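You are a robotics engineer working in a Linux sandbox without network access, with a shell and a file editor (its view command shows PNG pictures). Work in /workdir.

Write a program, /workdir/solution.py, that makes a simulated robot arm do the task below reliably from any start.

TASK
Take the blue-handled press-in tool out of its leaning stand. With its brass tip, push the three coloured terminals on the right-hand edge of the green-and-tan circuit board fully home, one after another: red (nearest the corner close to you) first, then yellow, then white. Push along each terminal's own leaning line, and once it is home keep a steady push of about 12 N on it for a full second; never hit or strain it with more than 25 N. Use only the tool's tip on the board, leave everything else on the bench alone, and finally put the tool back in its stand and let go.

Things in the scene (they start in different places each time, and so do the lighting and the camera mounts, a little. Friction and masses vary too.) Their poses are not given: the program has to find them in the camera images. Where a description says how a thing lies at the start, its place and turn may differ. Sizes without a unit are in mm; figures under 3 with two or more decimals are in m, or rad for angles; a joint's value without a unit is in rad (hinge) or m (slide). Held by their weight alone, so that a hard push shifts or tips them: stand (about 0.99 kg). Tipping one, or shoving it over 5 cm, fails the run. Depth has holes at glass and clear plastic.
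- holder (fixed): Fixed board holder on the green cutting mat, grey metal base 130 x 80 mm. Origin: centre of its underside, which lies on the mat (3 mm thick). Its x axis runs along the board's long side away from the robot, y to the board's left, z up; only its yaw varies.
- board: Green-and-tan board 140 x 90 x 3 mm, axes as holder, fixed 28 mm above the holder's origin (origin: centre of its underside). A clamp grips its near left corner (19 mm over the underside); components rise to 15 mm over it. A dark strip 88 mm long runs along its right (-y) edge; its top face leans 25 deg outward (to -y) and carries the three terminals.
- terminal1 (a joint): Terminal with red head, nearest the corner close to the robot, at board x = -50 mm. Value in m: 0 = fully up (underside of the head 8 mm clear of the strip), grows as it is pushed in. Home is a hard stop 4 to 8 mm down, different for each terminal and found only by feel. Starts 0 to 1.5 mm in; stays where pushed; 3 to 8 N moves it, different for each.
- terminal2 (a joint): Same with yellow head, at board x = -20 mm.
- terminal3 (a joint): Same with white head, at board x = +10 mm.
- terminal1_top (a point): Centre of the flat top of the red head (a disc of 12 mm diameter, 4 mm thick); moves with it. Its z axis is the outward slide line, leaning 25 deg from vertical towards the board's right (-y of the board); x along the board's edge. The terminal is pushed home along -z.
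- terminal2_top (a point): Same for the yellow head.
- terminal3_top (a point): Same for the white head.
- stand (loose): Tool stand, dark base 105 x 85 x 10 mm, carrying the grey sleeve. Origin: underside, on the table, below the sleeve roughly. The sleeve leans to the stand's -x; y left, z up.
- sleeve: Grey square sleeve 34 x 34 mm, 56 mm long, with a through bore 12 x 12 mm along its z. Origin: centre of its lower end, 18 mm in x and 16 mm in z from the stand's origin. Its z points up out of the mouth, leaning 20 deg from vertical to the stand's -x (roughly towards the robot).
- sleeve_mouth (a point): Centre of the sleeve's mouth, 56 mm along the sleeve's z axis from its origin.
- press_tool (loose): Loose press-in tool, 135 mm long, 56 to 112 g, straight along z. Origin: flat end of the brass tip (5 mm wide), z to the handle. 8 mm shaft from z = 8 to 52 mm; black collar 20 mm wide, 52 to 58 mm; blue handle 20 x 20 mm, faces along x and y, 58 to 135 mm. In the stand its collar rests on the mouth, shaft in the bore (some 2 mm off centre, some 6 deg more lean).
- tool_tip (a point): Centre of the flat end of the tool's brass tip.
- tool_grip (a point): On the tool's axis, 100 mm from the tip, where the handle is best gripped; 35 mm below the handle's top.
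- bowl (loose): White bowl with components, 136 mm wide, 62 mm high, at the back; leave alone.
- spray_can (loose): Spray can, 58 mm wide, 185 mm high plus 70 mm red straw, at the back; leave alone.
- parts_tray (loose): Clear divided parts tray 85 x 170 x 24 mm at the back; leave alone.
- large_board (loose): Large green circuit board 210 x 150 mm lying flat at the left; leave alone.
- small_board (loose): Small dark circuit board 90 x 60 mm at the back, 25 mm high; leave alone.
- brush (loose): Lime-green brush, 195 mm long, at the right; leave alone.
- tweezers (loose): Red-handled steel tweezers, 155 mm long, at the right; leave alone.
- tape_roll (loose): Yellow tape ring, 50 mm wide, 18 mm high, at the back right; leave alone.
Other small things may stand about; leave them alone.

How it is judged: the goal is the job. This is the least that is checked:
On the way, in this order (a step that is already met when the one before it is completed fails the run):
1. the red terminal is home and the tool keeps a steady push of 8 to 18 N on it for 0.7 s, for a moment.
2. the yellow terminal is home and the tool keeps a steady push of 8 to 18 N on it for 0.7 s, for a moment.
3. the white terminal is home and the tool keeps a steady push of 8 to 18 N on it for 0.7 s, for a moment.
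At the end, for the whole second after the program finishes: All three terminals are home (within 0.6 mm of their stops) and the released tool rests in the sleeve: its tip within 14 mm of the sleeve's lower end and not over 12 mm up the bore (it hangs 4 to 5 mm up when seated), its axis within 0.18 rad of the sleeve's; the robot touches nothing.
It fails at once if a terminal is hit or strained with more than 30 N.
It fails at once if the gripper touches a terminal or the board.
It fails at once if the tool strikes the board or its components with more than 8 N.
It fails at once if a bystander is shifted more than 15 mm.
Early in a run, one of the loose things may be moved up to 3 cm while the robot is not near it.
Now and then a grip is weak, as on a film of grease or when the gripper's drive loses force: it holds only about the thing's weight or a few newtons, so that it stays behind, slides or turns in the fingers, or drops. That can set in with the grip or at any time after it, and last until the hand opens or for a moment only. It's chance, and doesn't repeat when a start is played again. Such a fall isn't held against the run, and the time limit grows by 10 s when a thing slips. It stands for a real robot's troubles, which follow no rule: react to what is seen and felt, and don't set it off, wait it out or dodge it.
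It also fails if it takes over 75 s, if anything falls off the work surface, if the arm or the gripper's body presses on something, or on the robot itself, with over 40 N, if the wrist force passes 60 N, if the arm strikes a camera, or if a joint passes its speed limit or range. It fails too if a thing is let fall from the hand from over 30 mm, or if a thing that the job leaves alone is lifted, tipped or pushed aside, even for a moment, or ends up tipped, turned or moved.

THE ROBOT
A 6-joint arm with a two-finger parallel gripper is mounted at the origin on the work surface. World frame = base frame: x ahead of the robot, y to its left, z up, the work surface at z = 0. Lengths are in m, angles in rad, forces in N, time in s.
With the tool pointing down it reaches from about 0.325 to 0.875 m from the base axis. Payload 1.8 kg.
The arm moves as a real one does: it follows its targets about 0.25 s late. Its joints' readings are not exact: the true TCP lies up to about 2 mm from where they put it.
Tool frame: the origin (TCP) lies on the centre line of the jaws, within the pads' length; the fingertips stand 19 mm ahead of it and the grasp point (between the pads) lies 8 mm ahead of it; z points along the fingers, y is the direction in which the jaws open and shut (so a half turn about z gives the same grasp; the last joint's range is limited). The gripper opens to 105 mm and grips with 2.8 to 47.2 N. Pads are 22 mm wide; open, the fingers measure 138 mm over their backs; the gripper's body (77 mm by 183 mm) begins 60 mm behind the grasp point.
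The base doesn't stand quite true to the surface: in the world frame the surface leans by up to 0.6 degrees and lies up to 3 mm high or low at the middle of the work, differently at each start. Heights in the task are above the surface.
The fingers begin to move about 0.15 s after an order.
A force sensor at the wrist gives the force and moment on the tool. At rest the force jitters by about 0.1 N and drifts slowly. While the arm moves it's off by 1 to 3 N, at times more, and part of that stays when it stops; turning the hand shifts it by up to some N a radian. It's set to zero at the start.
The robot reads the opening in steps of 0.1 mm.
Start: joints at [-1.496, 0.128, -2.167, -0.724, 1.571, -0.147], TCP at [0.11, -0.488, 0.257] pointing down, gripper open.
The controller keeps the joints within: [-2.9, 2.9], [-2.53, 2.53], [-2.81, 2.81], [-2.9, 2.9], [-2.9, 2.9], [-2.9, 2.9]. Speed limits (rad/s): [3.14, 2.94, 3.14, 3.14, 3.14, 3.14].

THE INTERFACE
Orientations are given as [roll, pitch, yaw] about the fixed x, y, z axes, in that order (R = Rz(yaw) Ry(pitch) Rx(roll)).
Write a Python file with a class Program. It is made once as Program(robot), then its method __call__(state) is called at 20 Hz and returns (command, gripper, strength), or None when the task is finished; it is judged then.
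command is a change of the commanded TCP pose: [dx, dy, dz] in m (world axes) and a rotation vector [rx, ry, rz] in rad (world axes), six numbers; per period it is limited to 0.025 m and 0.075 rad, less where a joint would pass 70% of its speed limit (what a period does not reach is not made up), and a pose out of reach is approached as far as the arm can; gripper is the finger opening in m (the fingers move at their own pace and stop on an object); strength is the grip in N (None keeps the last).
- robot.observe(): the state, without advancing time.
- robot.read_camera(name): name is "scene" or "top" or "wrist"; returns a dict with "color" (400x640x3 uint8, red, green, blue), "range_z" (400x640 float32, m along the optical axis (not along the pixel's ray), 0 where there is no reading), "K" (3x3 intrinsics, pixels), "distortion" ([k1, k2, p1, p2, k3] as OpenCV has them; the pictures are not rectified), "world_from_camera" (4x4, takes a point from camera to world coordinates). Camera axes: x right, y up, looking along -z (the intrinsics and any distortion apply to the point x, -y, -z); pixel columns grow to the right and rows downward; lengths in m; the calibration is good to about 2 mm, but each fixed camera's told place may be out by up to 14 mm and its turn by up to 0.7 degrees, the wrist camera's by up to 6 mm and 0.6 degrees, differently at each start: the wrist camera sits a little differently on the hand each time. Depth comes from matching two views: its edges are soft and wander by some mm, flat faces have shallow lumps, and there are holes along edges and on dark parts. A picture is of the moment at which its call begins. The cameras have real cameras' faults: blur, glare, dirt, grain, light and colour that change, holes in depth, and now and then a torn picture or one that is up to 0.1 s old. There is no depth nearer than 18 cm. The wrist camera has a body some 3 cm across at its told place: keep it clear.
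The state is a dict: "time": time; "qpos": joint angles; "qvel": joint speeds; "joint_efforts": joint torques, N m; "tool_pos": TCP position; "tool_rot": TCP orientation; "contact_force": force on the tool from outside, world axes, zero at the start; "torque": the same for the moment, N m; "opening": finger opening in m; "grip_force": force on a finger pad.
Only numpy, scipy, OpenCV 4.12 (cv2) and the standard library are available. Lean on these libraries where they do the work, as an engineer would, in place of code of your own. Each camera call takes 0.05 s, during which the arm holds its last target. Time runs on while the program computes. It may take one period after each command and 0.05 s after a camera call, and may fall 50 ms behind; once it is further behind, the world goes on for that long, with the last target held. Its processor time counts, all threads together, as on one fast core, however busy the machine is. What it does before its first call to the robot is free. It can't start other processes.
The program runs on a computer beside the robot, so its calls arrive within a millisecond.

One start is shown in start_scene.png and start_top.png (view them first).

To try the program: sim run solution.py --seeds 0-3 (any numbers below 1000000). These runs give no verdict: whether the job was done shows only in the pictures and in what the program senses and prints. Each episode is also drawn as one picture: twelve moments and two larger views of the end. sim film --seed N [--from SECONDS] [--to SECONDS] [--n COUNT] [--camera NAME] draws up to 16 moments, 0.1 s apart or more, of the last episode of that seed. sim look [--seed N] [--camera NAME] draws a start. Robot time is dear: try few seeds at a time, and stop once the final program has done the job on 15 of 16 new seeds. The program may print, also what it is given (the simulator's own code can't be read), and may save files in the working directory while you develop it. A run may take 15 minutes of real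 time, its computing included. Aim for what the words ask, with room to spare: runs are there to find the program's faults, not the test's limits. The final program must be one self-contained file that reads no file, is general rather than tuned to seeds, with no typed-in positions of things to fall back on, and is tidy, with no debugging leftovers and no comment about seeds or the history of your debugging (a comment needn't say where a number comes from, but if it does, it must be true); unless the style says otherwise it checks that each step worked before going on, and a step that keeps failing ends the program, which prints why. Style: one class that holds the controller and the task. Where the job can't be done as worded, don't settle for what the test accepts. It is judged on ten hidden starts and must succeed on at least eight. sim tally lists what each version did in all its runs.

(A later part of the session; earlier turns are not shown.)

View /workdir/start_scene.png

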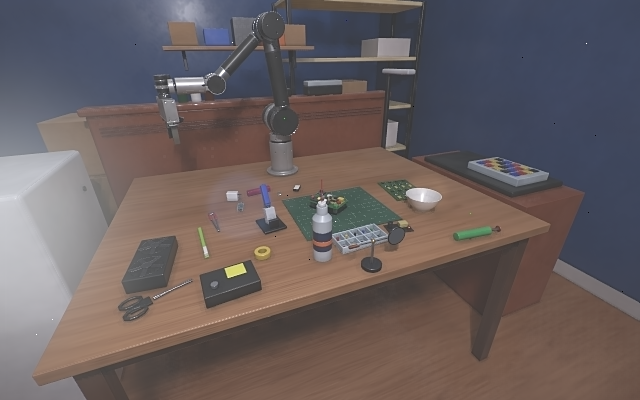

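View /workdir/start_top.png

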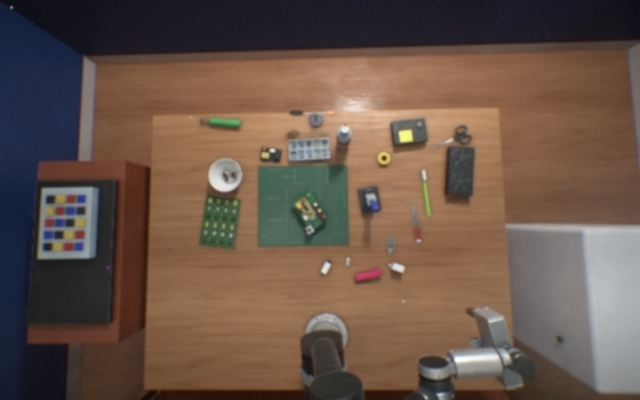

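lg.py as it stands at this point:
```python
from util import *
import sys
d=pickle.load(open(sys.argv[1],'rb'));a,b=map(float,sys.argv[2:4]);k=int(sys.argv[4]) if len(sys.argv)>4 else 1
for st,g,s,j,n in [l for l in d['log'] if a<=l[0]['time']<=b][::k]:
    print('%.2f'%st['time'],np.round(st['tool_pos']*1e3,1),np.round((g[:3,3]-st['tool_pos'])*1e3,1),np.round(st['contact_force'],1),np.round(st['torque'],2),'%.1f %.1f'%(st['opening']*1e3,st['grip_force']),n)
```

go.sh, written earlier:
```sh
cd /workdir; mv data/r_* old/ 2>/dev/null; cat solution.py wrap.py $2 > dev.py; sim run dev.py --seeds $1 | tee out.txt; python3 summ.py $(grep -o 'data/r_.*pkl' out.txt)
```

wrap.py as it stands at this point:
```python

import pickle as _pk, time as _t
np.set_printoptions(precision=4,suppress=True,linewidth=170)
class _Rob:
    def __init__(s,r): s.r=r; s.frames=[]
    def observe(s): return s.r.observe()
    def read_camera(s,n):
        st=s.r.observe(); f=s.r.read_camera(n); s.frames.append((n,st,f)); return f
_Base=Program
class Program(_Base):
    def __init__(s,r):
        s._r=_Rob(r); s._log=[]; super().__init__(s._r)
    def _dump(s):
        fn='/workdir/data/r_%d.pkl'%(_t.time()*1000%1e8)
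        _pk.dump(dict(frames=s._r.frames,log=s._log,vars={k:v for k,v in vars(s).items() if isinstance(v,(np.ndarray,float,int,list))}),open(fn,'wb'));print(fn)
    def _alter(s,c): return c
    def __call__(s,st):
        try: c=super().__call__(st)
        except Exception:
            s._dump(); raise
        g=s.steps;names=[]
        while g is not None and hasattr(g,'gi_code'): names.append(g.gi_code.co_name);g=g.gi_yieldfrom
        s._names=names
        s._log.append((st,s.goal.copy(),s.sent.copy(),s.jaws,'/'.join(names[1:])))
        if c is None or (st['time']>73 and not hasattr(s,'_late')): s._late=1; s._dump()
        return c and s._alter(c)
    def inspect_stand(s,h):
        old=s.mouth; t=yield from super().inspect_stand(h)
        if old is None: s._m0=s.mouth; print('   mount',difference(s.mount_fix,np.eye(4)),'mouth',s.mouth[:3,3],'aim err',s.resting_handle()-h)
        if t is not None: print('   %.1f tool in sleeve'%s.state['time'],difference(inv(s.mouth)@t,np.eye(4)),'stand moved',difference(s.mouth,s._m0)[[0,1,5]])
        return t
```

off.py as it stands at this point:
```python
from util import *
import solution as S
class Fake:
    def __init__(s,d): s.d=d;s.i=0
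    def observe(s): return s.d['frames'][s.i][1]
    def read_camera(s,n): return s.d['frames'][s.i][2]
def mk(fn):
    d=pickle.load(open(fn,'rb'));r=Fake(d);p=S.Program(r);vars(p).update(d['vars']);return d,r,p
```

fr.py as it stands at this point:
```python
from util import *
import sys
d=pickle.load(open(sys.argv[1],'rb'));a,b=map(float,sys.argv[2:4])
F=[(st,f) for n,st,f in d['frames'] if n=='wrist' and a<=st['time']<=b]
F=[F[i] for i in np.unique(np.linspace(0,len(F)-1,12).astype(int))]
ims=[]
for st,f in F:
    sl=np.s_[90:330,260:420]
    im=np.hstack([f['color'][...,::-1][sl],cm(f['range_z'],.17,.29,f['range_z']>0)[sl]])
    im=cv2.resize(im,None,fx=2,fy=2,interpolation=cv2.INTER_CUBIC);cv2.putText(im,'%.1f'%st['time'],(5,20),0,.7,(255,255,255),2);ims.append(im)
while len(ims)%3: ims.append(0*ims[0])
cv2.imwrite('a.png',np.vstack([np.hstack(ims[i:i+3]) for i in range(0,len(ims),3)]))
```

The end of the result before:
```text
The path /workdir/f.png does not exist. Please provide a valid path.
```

```bash
cd /workdir; rm -f data/r_*; python3 - <<'E'
s=open('/workdir/wrap.py').read()
a=s.index("        _pk.dump(dict(frames");b=s.index("    def _alter")
s=s[:a]+'''        fr=s._r.frames
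        for k in range(0,len(fr),15): _pk.dump(fr[k:k+15],open(fn+'.%02d'%(k//15),'wb'))
        _pk.dump(dict(log=s._log,vars={k:v for k,v in vars(s).items() if k[0]!='_' and isinstance(v,(np.ndarray,float,int,list))}),open(fn,'wb'));print(fn)
'''+s[b:]
open('/workdir/wrap.py','w').write(s)
open('/workdir/util.py','a').write('''
def rload(fn,frames=True):
    d=pickle.load(open(fn,'rb'));d['frames']=[]
    for g in sorted(glob.glob(fn+'.*'))[:None if frames else 1]: d['frames']+=pickle.load(open(g,'rb'))
    return d
''')
for f,a,b in (('off.py',"pickle.load(open(fn,'rb'))","rload(fn)"),('fr.py',"pickle.load(open(sys.argv[1],'rb'))","rload(sys.argv[1])")):
    s=open(f).read().replace(a,b);open(f,'w').write(s)
E
cat > inj.py <<'E'
    def _alter(s,c):
        t=s.state['time'];ph='/'.join(s._names)
        if not hasattr(s,'_t0') and PHASE in ph and s.pressed==NPRESSED: s._t0=t+DELAY
        if hasattr(s,'_t0') and t>=s._t0 and not hasattr(s,'_over'):
            if not hasattr(s,'_on'): s._on=1; print('   INJECT',KIND,t)
            if KIND=='drop':
                if t>s._t0+.45: s._over=1
                return c[0],0.026,c[2]
            if c[1]>0: s._over=1
            return c[0],c[1],2.8
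        return c
    def note_slip(s,m):
        if 'force' not in m or not hasattr(s,'_on') or (hasattr(s,'_over') and s.grips>1): super().note_slip(m)
E
mkinj(){ cp inj.py $1; echo "KIND,PHASE,NPRESSED,DELAY=$2" >> $1; }
mkinj i1.py "'drop','press_terminals/move',0,1.3"; mkinj i2.py "'soft','push_home',1,0.5";  mkinj i3.py "'drop','press_terminals/slide',1,0.3"; mkinj i4.py "'drop','enter_sleeve/move',3,1.5"; mkinj i5.py "'drop','take_from_stand/slide',0,0.5"
bash go.sh 4-5 i1.py
```

View /workdir/pics/film_10_0.png

```text
seed 4: ran (21.92 s, 0.07 s of it while the program computed)
  peaks (forces smoothed over 0.04 s; joint_speed as a share of its limit): {'wrist_N': 2.91, 'joint_speed': 0.32}
  printed:
       mount [-0.0003 -0.0001 -0.0027  0.0031  0.0023 -0.0009] mouth [ 0.4995 -0.2515  0.0705] aim err [-0.004  -0.0004 -0.0001]
       9.3 tool in sleeve [ 0.0026  0.0015 -0.0505  0.024  -0.0901  0.0147] stand moved [0. 0. 0.]
     11.8 s  the grip has lost its force
     18.4 s  the tip missed the bore
     20.5 s  giving up: cannot make out the sleeve
    /workdir/data/r_17979804.pkl
seed 5: stopped at 75.00 s: out of time (75.0 s, 0.18 s of it while the program computed)
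  peaks (forces smoothed over 0.04 s; joint_speed as a share of its limit): {'wrist_N': 15.63, 'joint_speed': 0.34}
  printed:
       mount [-0.0031 -0.002  -0.0019  0.0019 -0.0031 -0.0011] mouth [ 0.4008 -0.2221  0.064 ] aim err [-0.001  -0.005  -0.0066]
       10.4 tool in sleeve [ 0.0032  0.0011 -0.0504  0.0145 -0.0977  0.0023] stand moved [0. 0. 0.]
       INJECT drop 16.45
     17.3 s  the tool has left the fingers
       37.3 tool in sleeve [ 0.0027  0.002  -0.0502  0.0457 -0.0937 -0.032 ] stand moved [-0.0007 -0.     -0.0118]
     55.1 s  red terminal: home, and held
     61.2 s  yellow terminal: home, and held
     67.1 s  white terminal: home, and held
    /workdir/data/r_18079755.pkl
seed 4 drawn, picture: /workdir/pics/film_12_4.png
seed 5 drawn, picture: /workdir/pics/film_12_5.png
2 run
data/r_17979804.pkl
   take_from_stand 2.2 | enter_sleeve 2.4
data/r_18079755.pkl
   take_from_stand 3.2 | pick_up 0.8 | enter_sleeve 0.6 | put_back 3.5 | take_from_stand 2.6 | push 47.2-55.0 hold 10.5..11.0 peak 16.2 after -0.1 | push 56.7-61.2 hold 11.0..12.2 peak 12.9 after -0.0 | push 63.1-67.0 hold 12.0..13.1 peak 13.3 after -0.2 | enter_sleeve 0.7
```

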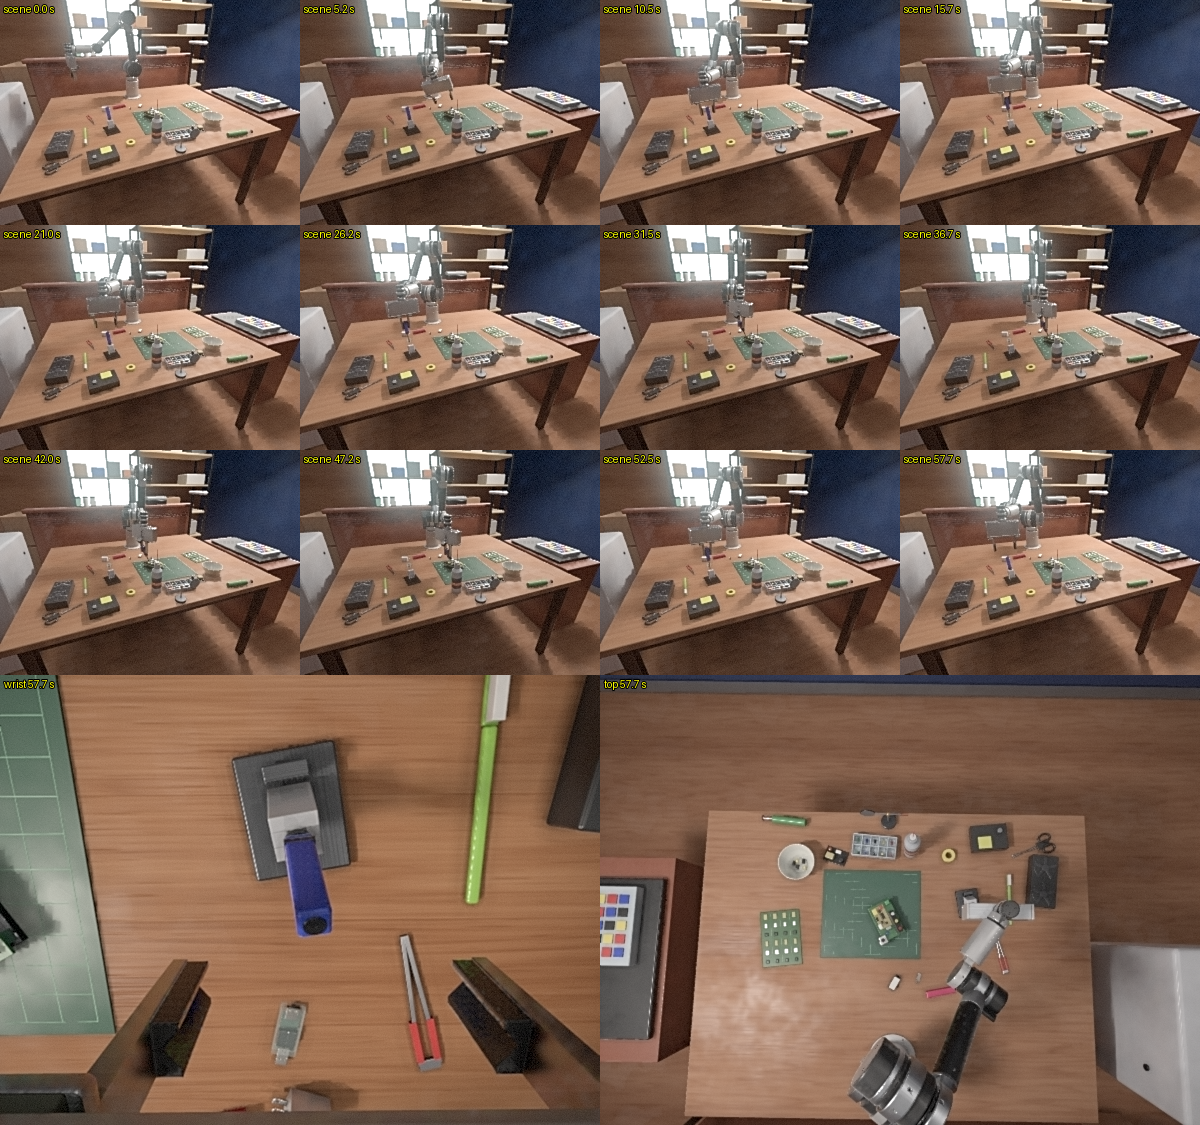

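```bash
cd /workdir; cp data/r_17979804* old/; python3 lg.py data/r_17979804.pkl 11.2 21 3; python3 fr.py data/r_17979804.pkl 10 20.6; sim film --seed 4 --from 11.5 --to 21 --n 16 --camera wrist
```

View /workdir/a.png

View /workdir/f.png

```text
11.20 [ 476.9 -247.5  122.8] [ 0.1  0.1 -0.5] [ 2.3 -1.  -0. ] [-0.03 -0.07  0.03] 60.0 0.0 work/take_from_stand/grip/wait
11.35 [ 476.8 -247.3  122.3] [ 0.3 -0.1  0.1] [ 2.2 -1.1 -0.1] [-0.02 -0.06  0.02] 60.0 0.0 work/take_from_stand/grip/wait
11.50 [ 476.7 -247.1  122. ] [ 0.3 -0.3  0.3] [ 2.4 -1.   0.1] [-0.03 -0.07  0.02] 39.4 0.0 work/take_from_stand/grip/wait
11.65 [ 476.8 -247.1  121.9] [ 0.3 -0.3  0.4] [ 2.3 -1.   0.1] [-0.01 -0.05  0.03] 19.8 44.6 work/take_from_stand/grip/wait
11.80 [ 476.8 -247.1  122. ] [ 0.2 -0.3  0.5] [ 2.2 -0.9  0.3] [-0.02 -0.06  0.02] 19.8 44.6 work/take_from_stand/slide
11.95 [ 476.8 -247.1  121.9] [-0.4 -0.1  2.2] [ 2.3 -1.1  0.2] [-0.07 -0.07  0.  ] 19.9 7.4 work/take_from_stand/slide
12.10 [ 476.8 -247.1  121.9] [-1.7  0.1  5.5] [ 2.3 -1.1  0.2] [-0.07 -0.08  0.01] 19.9 7.3 work/take_from_stand/slide
12.25 [ 476.2 -246.7  121.7] [-3.  -0.  10.4] [ 2.8 -1.7 -0.9] [-0.31 -0.1  -0.02] 19.9 7.3 work/take_from_stand/slide
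12.40 [ 474.9 -245.8  125.4] [-4.1 -0.4 12.5] [ 2.4 -2.8 -0.8] [-0.37 -0.03 -0.04] 20.0 7.3 work/take_from_stand/slide
12.55 [ 474.  -245.1  132.3] [-5.8 -0.7 12.1] [ 2.5 -2.6 -1. ] [-0.38 -0.02 -0.04] 20.2 7.3 work/take_from_stand/slide
12.70 [ 472.4 -244.1  138.7] [-7.  -1.2 12.8] [ 2.4 -2.  -0.7] [-0.4  -0.03 -0.04] 20.3 7.3 work/take_from_stand/slide
12.85 [ 469.  -245.   145.1] [-6.4  0.2 13.6] [ 2.6 -1.  -0.7] [-0.05 -0.16  0.02] 19.8 44.9 work/take_from_stand/slide
13.00 [ 465.2 -246.1  151.9] [-5.5  1.8 13.8] [ 3.5 -1.  -0.3] [-0.07 -0.27  0.02] 19.8 44.9 work/take_from_stand/slide
13.15 [ 461.8 -246.4  158.9] [-4.6  2.5 13.3] [ 3.2 -1.4 -0.9] [-0.07 -0.28  0.02] 19.8 44.9 work/take_from_stand/slide
13.30 [ 458.6 -245.9  165.6] [-3.8  2.5 12.4] [ 2.9 -0.7 -0.2] [-0.07 -0.23  0.02] 19.8 44.9 work/take_from_stand/slide
13.45 [ 456.  -245.1  171.9] [-3.1  2.  10.8] [ 2.8 -0.9 -0.3] [-0.04 -0.12  0.02] 19.8 44.9 work/take_from_stand/slide
13.60 [ 454.  -244.1  177.5] [-2.4  1.3  8.5] [ 2.1 -1.  -0.8] [-0.03 -0.06  0.02] 19.8 44.9 work/take_from_stand/slide
13.75 [ 452.6 -243.4  182.2] [-1.6  0.6  5.4] [ 2.2 -1.4 -0.7] [-0.02 -0.07  0.02] 19.8 44.9 work/take_from_stand/slide
13.90 [ 451.5 -242.8  185.4] [-0.6  0.1  2.4] [ 2.4 -0.8 -0.8] [-0.03 -0.07  0.02] 19.8 44.9 work/take_from_stand/wait
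14.05 [ 451.1 -242.6  186.9] [-0.  -0.   1.4] [ 2.4 -0.9 -0.6] [-0.03 -0.07  0.02] 19.8 44.9 work/put_back/enter_sleeve/move
14.35 [ 450.6 -242.3  186.9] [2.6 0.3 7.9] [ 2.3 -1.1 -0.5] [-0.03 -0.08  0.02] 19.8 44.9 work/put_back/enter_sleeve/move
14.50 [ 448.3 -241.2  186.3] [ 7.7  0.1 17.3] [ 4.6 -1.5  1.5] [-0.03 -0.8   0.03] 19.8 44.9 work/put_back/enter_sleeve/move
14.65 [ 448.  -243.3  191.8] [ 9.4  2.7 16.3] [ 2.2 -1.  -0.7] [-0.04 -0.1   0.02] 19.8 44.9 work/put_back/enter_sleeve/move
14.80 [ 450.2 -243.   199. ] [7.2 2.4 9. ] [ 2.4 -1.7 -0.1] [-0.04 -0.14  0.03] 19.8 44.9 work/put_back/enter_sleeve/wait
14.95 [ 452.1 -242.5  203.3] [5.3 1.9 4.7] [ 2.1 -1.1 -0.7] [-0.04 -0.14  0.02] 19.8 44.9 work/put_back/enter_sleeve/wait
15.10 [ 454.8 -241.5  205.6] [2.7 0.8 1.8] [ 2.3 -1.  -0.9] [-0.03 -0.16  0.02] 19.8 44.9 work/put_back/enter_sleeve/move
15.50 [ 457.1 -240.3  207.3] [ 0.8 -1.5 -7. ] [ 2.2 -1.  -0.7] [-0.03 -0.14  0.03] 19.8 44.9 work/put_back/enter_sleeve/move
15.65 [ 457.7 -240.7  207.8] [  0.7  -2.2 -14.6] [ 1.9 -0.6 -1.1] [-0.   -0.11  0.01] 19.8 44.9 work/put_back/enter_sleeve/move
15.85 [ 460.7 -242.7  201.6] [-2.2 -0.2 -9. ] [ 2.2 -1.4 -0.5] [-0.02 -0.14  0.02] 19.8 44.9 work/put_back/enter_sleeve/settle/wait
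16.00 [ 459.3 -241.8  193.9] [-0.8 -1.2 -1.3] [ 2.2 -1.4 -0.9] [-0.02 -0.14  0.03] 19.8 44.9 work/put_back/enter_sleeve/settle/wait
16.15 [ 459.3 -241.8  193.1] [-0.9 -1.1 -0.5] [ 2.3 -1.1 -0.4] [-0.03 -0.13  0.02] 19.8 44.9 work/put_back/enter_sleeve/settle/wait
16.30 [ 459.2 -241.8  193. ] [-0.8 -1.2 -0.4] [ 2.3 -1.1 -0.6] [-0.03 -0.13  0.02] 19.8 44.9 work/put_back/enter_sleeve/settle
16.45 [ 459.2 -241.7  192.9] [-0.7 -1.3 -0.3] [ 2.3 -1.  -0.6] [-0.03 -0.14  0.02] 19.8 44.9 work/put_back/enter_sleeve/settle
16.60 [ 458.9 -241.5  192.1] [-0.5 -1.4  0.5] [ 2.8 -1.  -0.7] [ 0.01 -0.16  0.02] 19.8 44.9 work/put_back/enter_sleeve/settle
16.75 [ 458.1 -242.8  191.7] [ 0.4 -0.2  0.9] [ 2.5 -1.1 -0.6] [-0.04 -0.14  0.03] 19.8 44.9 work/put_back/enter_sleeve/settle
16.90 [ 457.6 -243.7  191.7] [1.  0.7 0.6] [ 2.3 -1.1 -0.5] [-0.03 -0.14  0.02] 19.8 44.9 work/put_back/enter_sleeve/slide
17.05 [ 457.4 -243.9  191.7] [ 1.6  0.9 -0.8] [ 2.5 -1.  -0.5] [-0.03 -0.14  0.02] 19.8 44.9 work/put_back/enter_sleeve/slide
17.20 [ 457.4 -243.9  191.7] [ 2.4  0.7 -2.9] [ 2.2 -0.9 -0.5] [-0.03 -0.14  0.03] 19.8 44.9 work/put_back/enter_sleeve/slide
17.35 [ 457.8 -244.2  190.4] [ 2.9  0.8 -4.3] [ 2.5 -0.8 -0.2] [-0.02 -0.14  0.03] 19.8 44.9 work/put_back/enter_sleeve/slide
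17.50 [ 458.3 -244.6  187.7] [ 3.5  0.9 -4.5] [ 2.6 -0.8 -0.4] [-0.02 -0.15  0.03] 19.8 44.9 work/put_back/enter_sleeve/slide
17.65 [ 459.1 -244.9  184.8] [ 3.8  1.1 -4.4] [ 2.8 -1.1 -0.4] [-0.02 -0.17  0.02] 19.8 44.9 work/put_back/enter_sleeve/slide
17.80 [ 460.4 -244.2  181.9] [ 3.3  0.2 -3.9] [ 2.6 -1.1  0. ] [-0.04 -0.19  0.03] 19.8 44.9 work/put_back/enter_sleeve/slide
17.95 [ 462.2 -242.5  179.1] [ 2.  -1.7 -2.8] [ 2.6 -0.7 -0.8] [-0.03 -0.14  0.02] 19.8 44.9 work/put_back/enter_sleeve/slide
18.10 [ 465.  -242.5  178.2] [-0.5 -1.6 -2.5] [ 2.3 -1.8 -0.4] [-0.17 -0.09  0.01] 19.8 44.9 work/put_back/enter_sleeve/slide
18.25 [ 466.3 -242.9  177.1] [-1.8 -1.3 -1.4] [ 2.4 -1.3 -0.9] [-0.06 -0.14  0.02] 19.8 44.9 work/put_back/enter_sleeve/slide
18.55 [ 466.7 -243.2  176.6] [-2.8 -0.8  0.9] [ 2.2 -1.  -0.7] [-0.01 -0.07  0.03] 19.8 44.9 work/put_back/enter_sleeve/slide
18.70 [ 466.7 -243.2  176.6] [-4.4 -0.5  5.1] [ 2.  -1.  -0.7] [ 0.01 -0.06  0.03] 19.8 44.9 work/put_back/enter_sleeve/slide
18.85 [ 466.7 -243.2  176.8] [-6.1 -0.2  9.9] [ 1.9 -0.9 -1.6] [0.02 0.02 0.02] 19.8 44.9 work/put_back/enter_sleeve/slide
19.00 [ 465.7 -242.6  181.2] [-6.6 -0.5  9.7] [ 0.8 -1.3 -1.6] [-0.22  0.42 -0.  ] 19.8 44.9 work/put_back/enter_sleeve/slide
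19.15 [ 463.5 -243.7  188.1] [-5.1  0.7  4.5] [ 1.1 -0.5 -1.3] [0.12 0.34 0.02] 19.8 44.9 work/put_back/enter_sleeve/slide
19.30 [ 461.5 -244.9  192.4] [-2.7  1.9  2.7] [ 2.8 -1.4 -0.6] [-0.03 -0.13  0.03] 19.8 44.9 work/put_back/enter_sleeve/move
19.45 [ 457.6 -243.2  191.1] [ 1.9 -0.   9.3] [ 1.9 -0.5 -0.6] [-0.03 -0.19  0.03] 19.8 44.9 work/put_back/enter_sleeve/move
19.60 [ 454.7 -243.9  191.8] [ 5.5  0.5 13.3] [ 4.  -1.5  0.1] [-0.08 -0.75  0.02] 19.8 44.9 work/put_back/enter_sleeve/move
19.75 [ 453.5 -246.9  196.1] [ 6.8  3.4 10.2] [ 1.9 -1.3 -1.3] [-0.06 -0.19  0.03] 19.8 44.9 work/put_back/enter_sleeve/wait
19.90 [ 453.9 -247.3  199.8] [6.5 3.8 6.5] [ 3.  -1.2 -0.5] [-0.06 -0.25  0.03] 19.8 44.9 work/put_back/enter_sleeve/wait
20.05 [ 455.4 -246.9  202.4] [4.9 3.4 3.9] [ 3.  -1.3 -0.8] [-0.06 -0.27  0.04] 19.8 44.9 work/put_back/enter_sleeve/wait
picture: /workdir/pics/part_0_4.png
```

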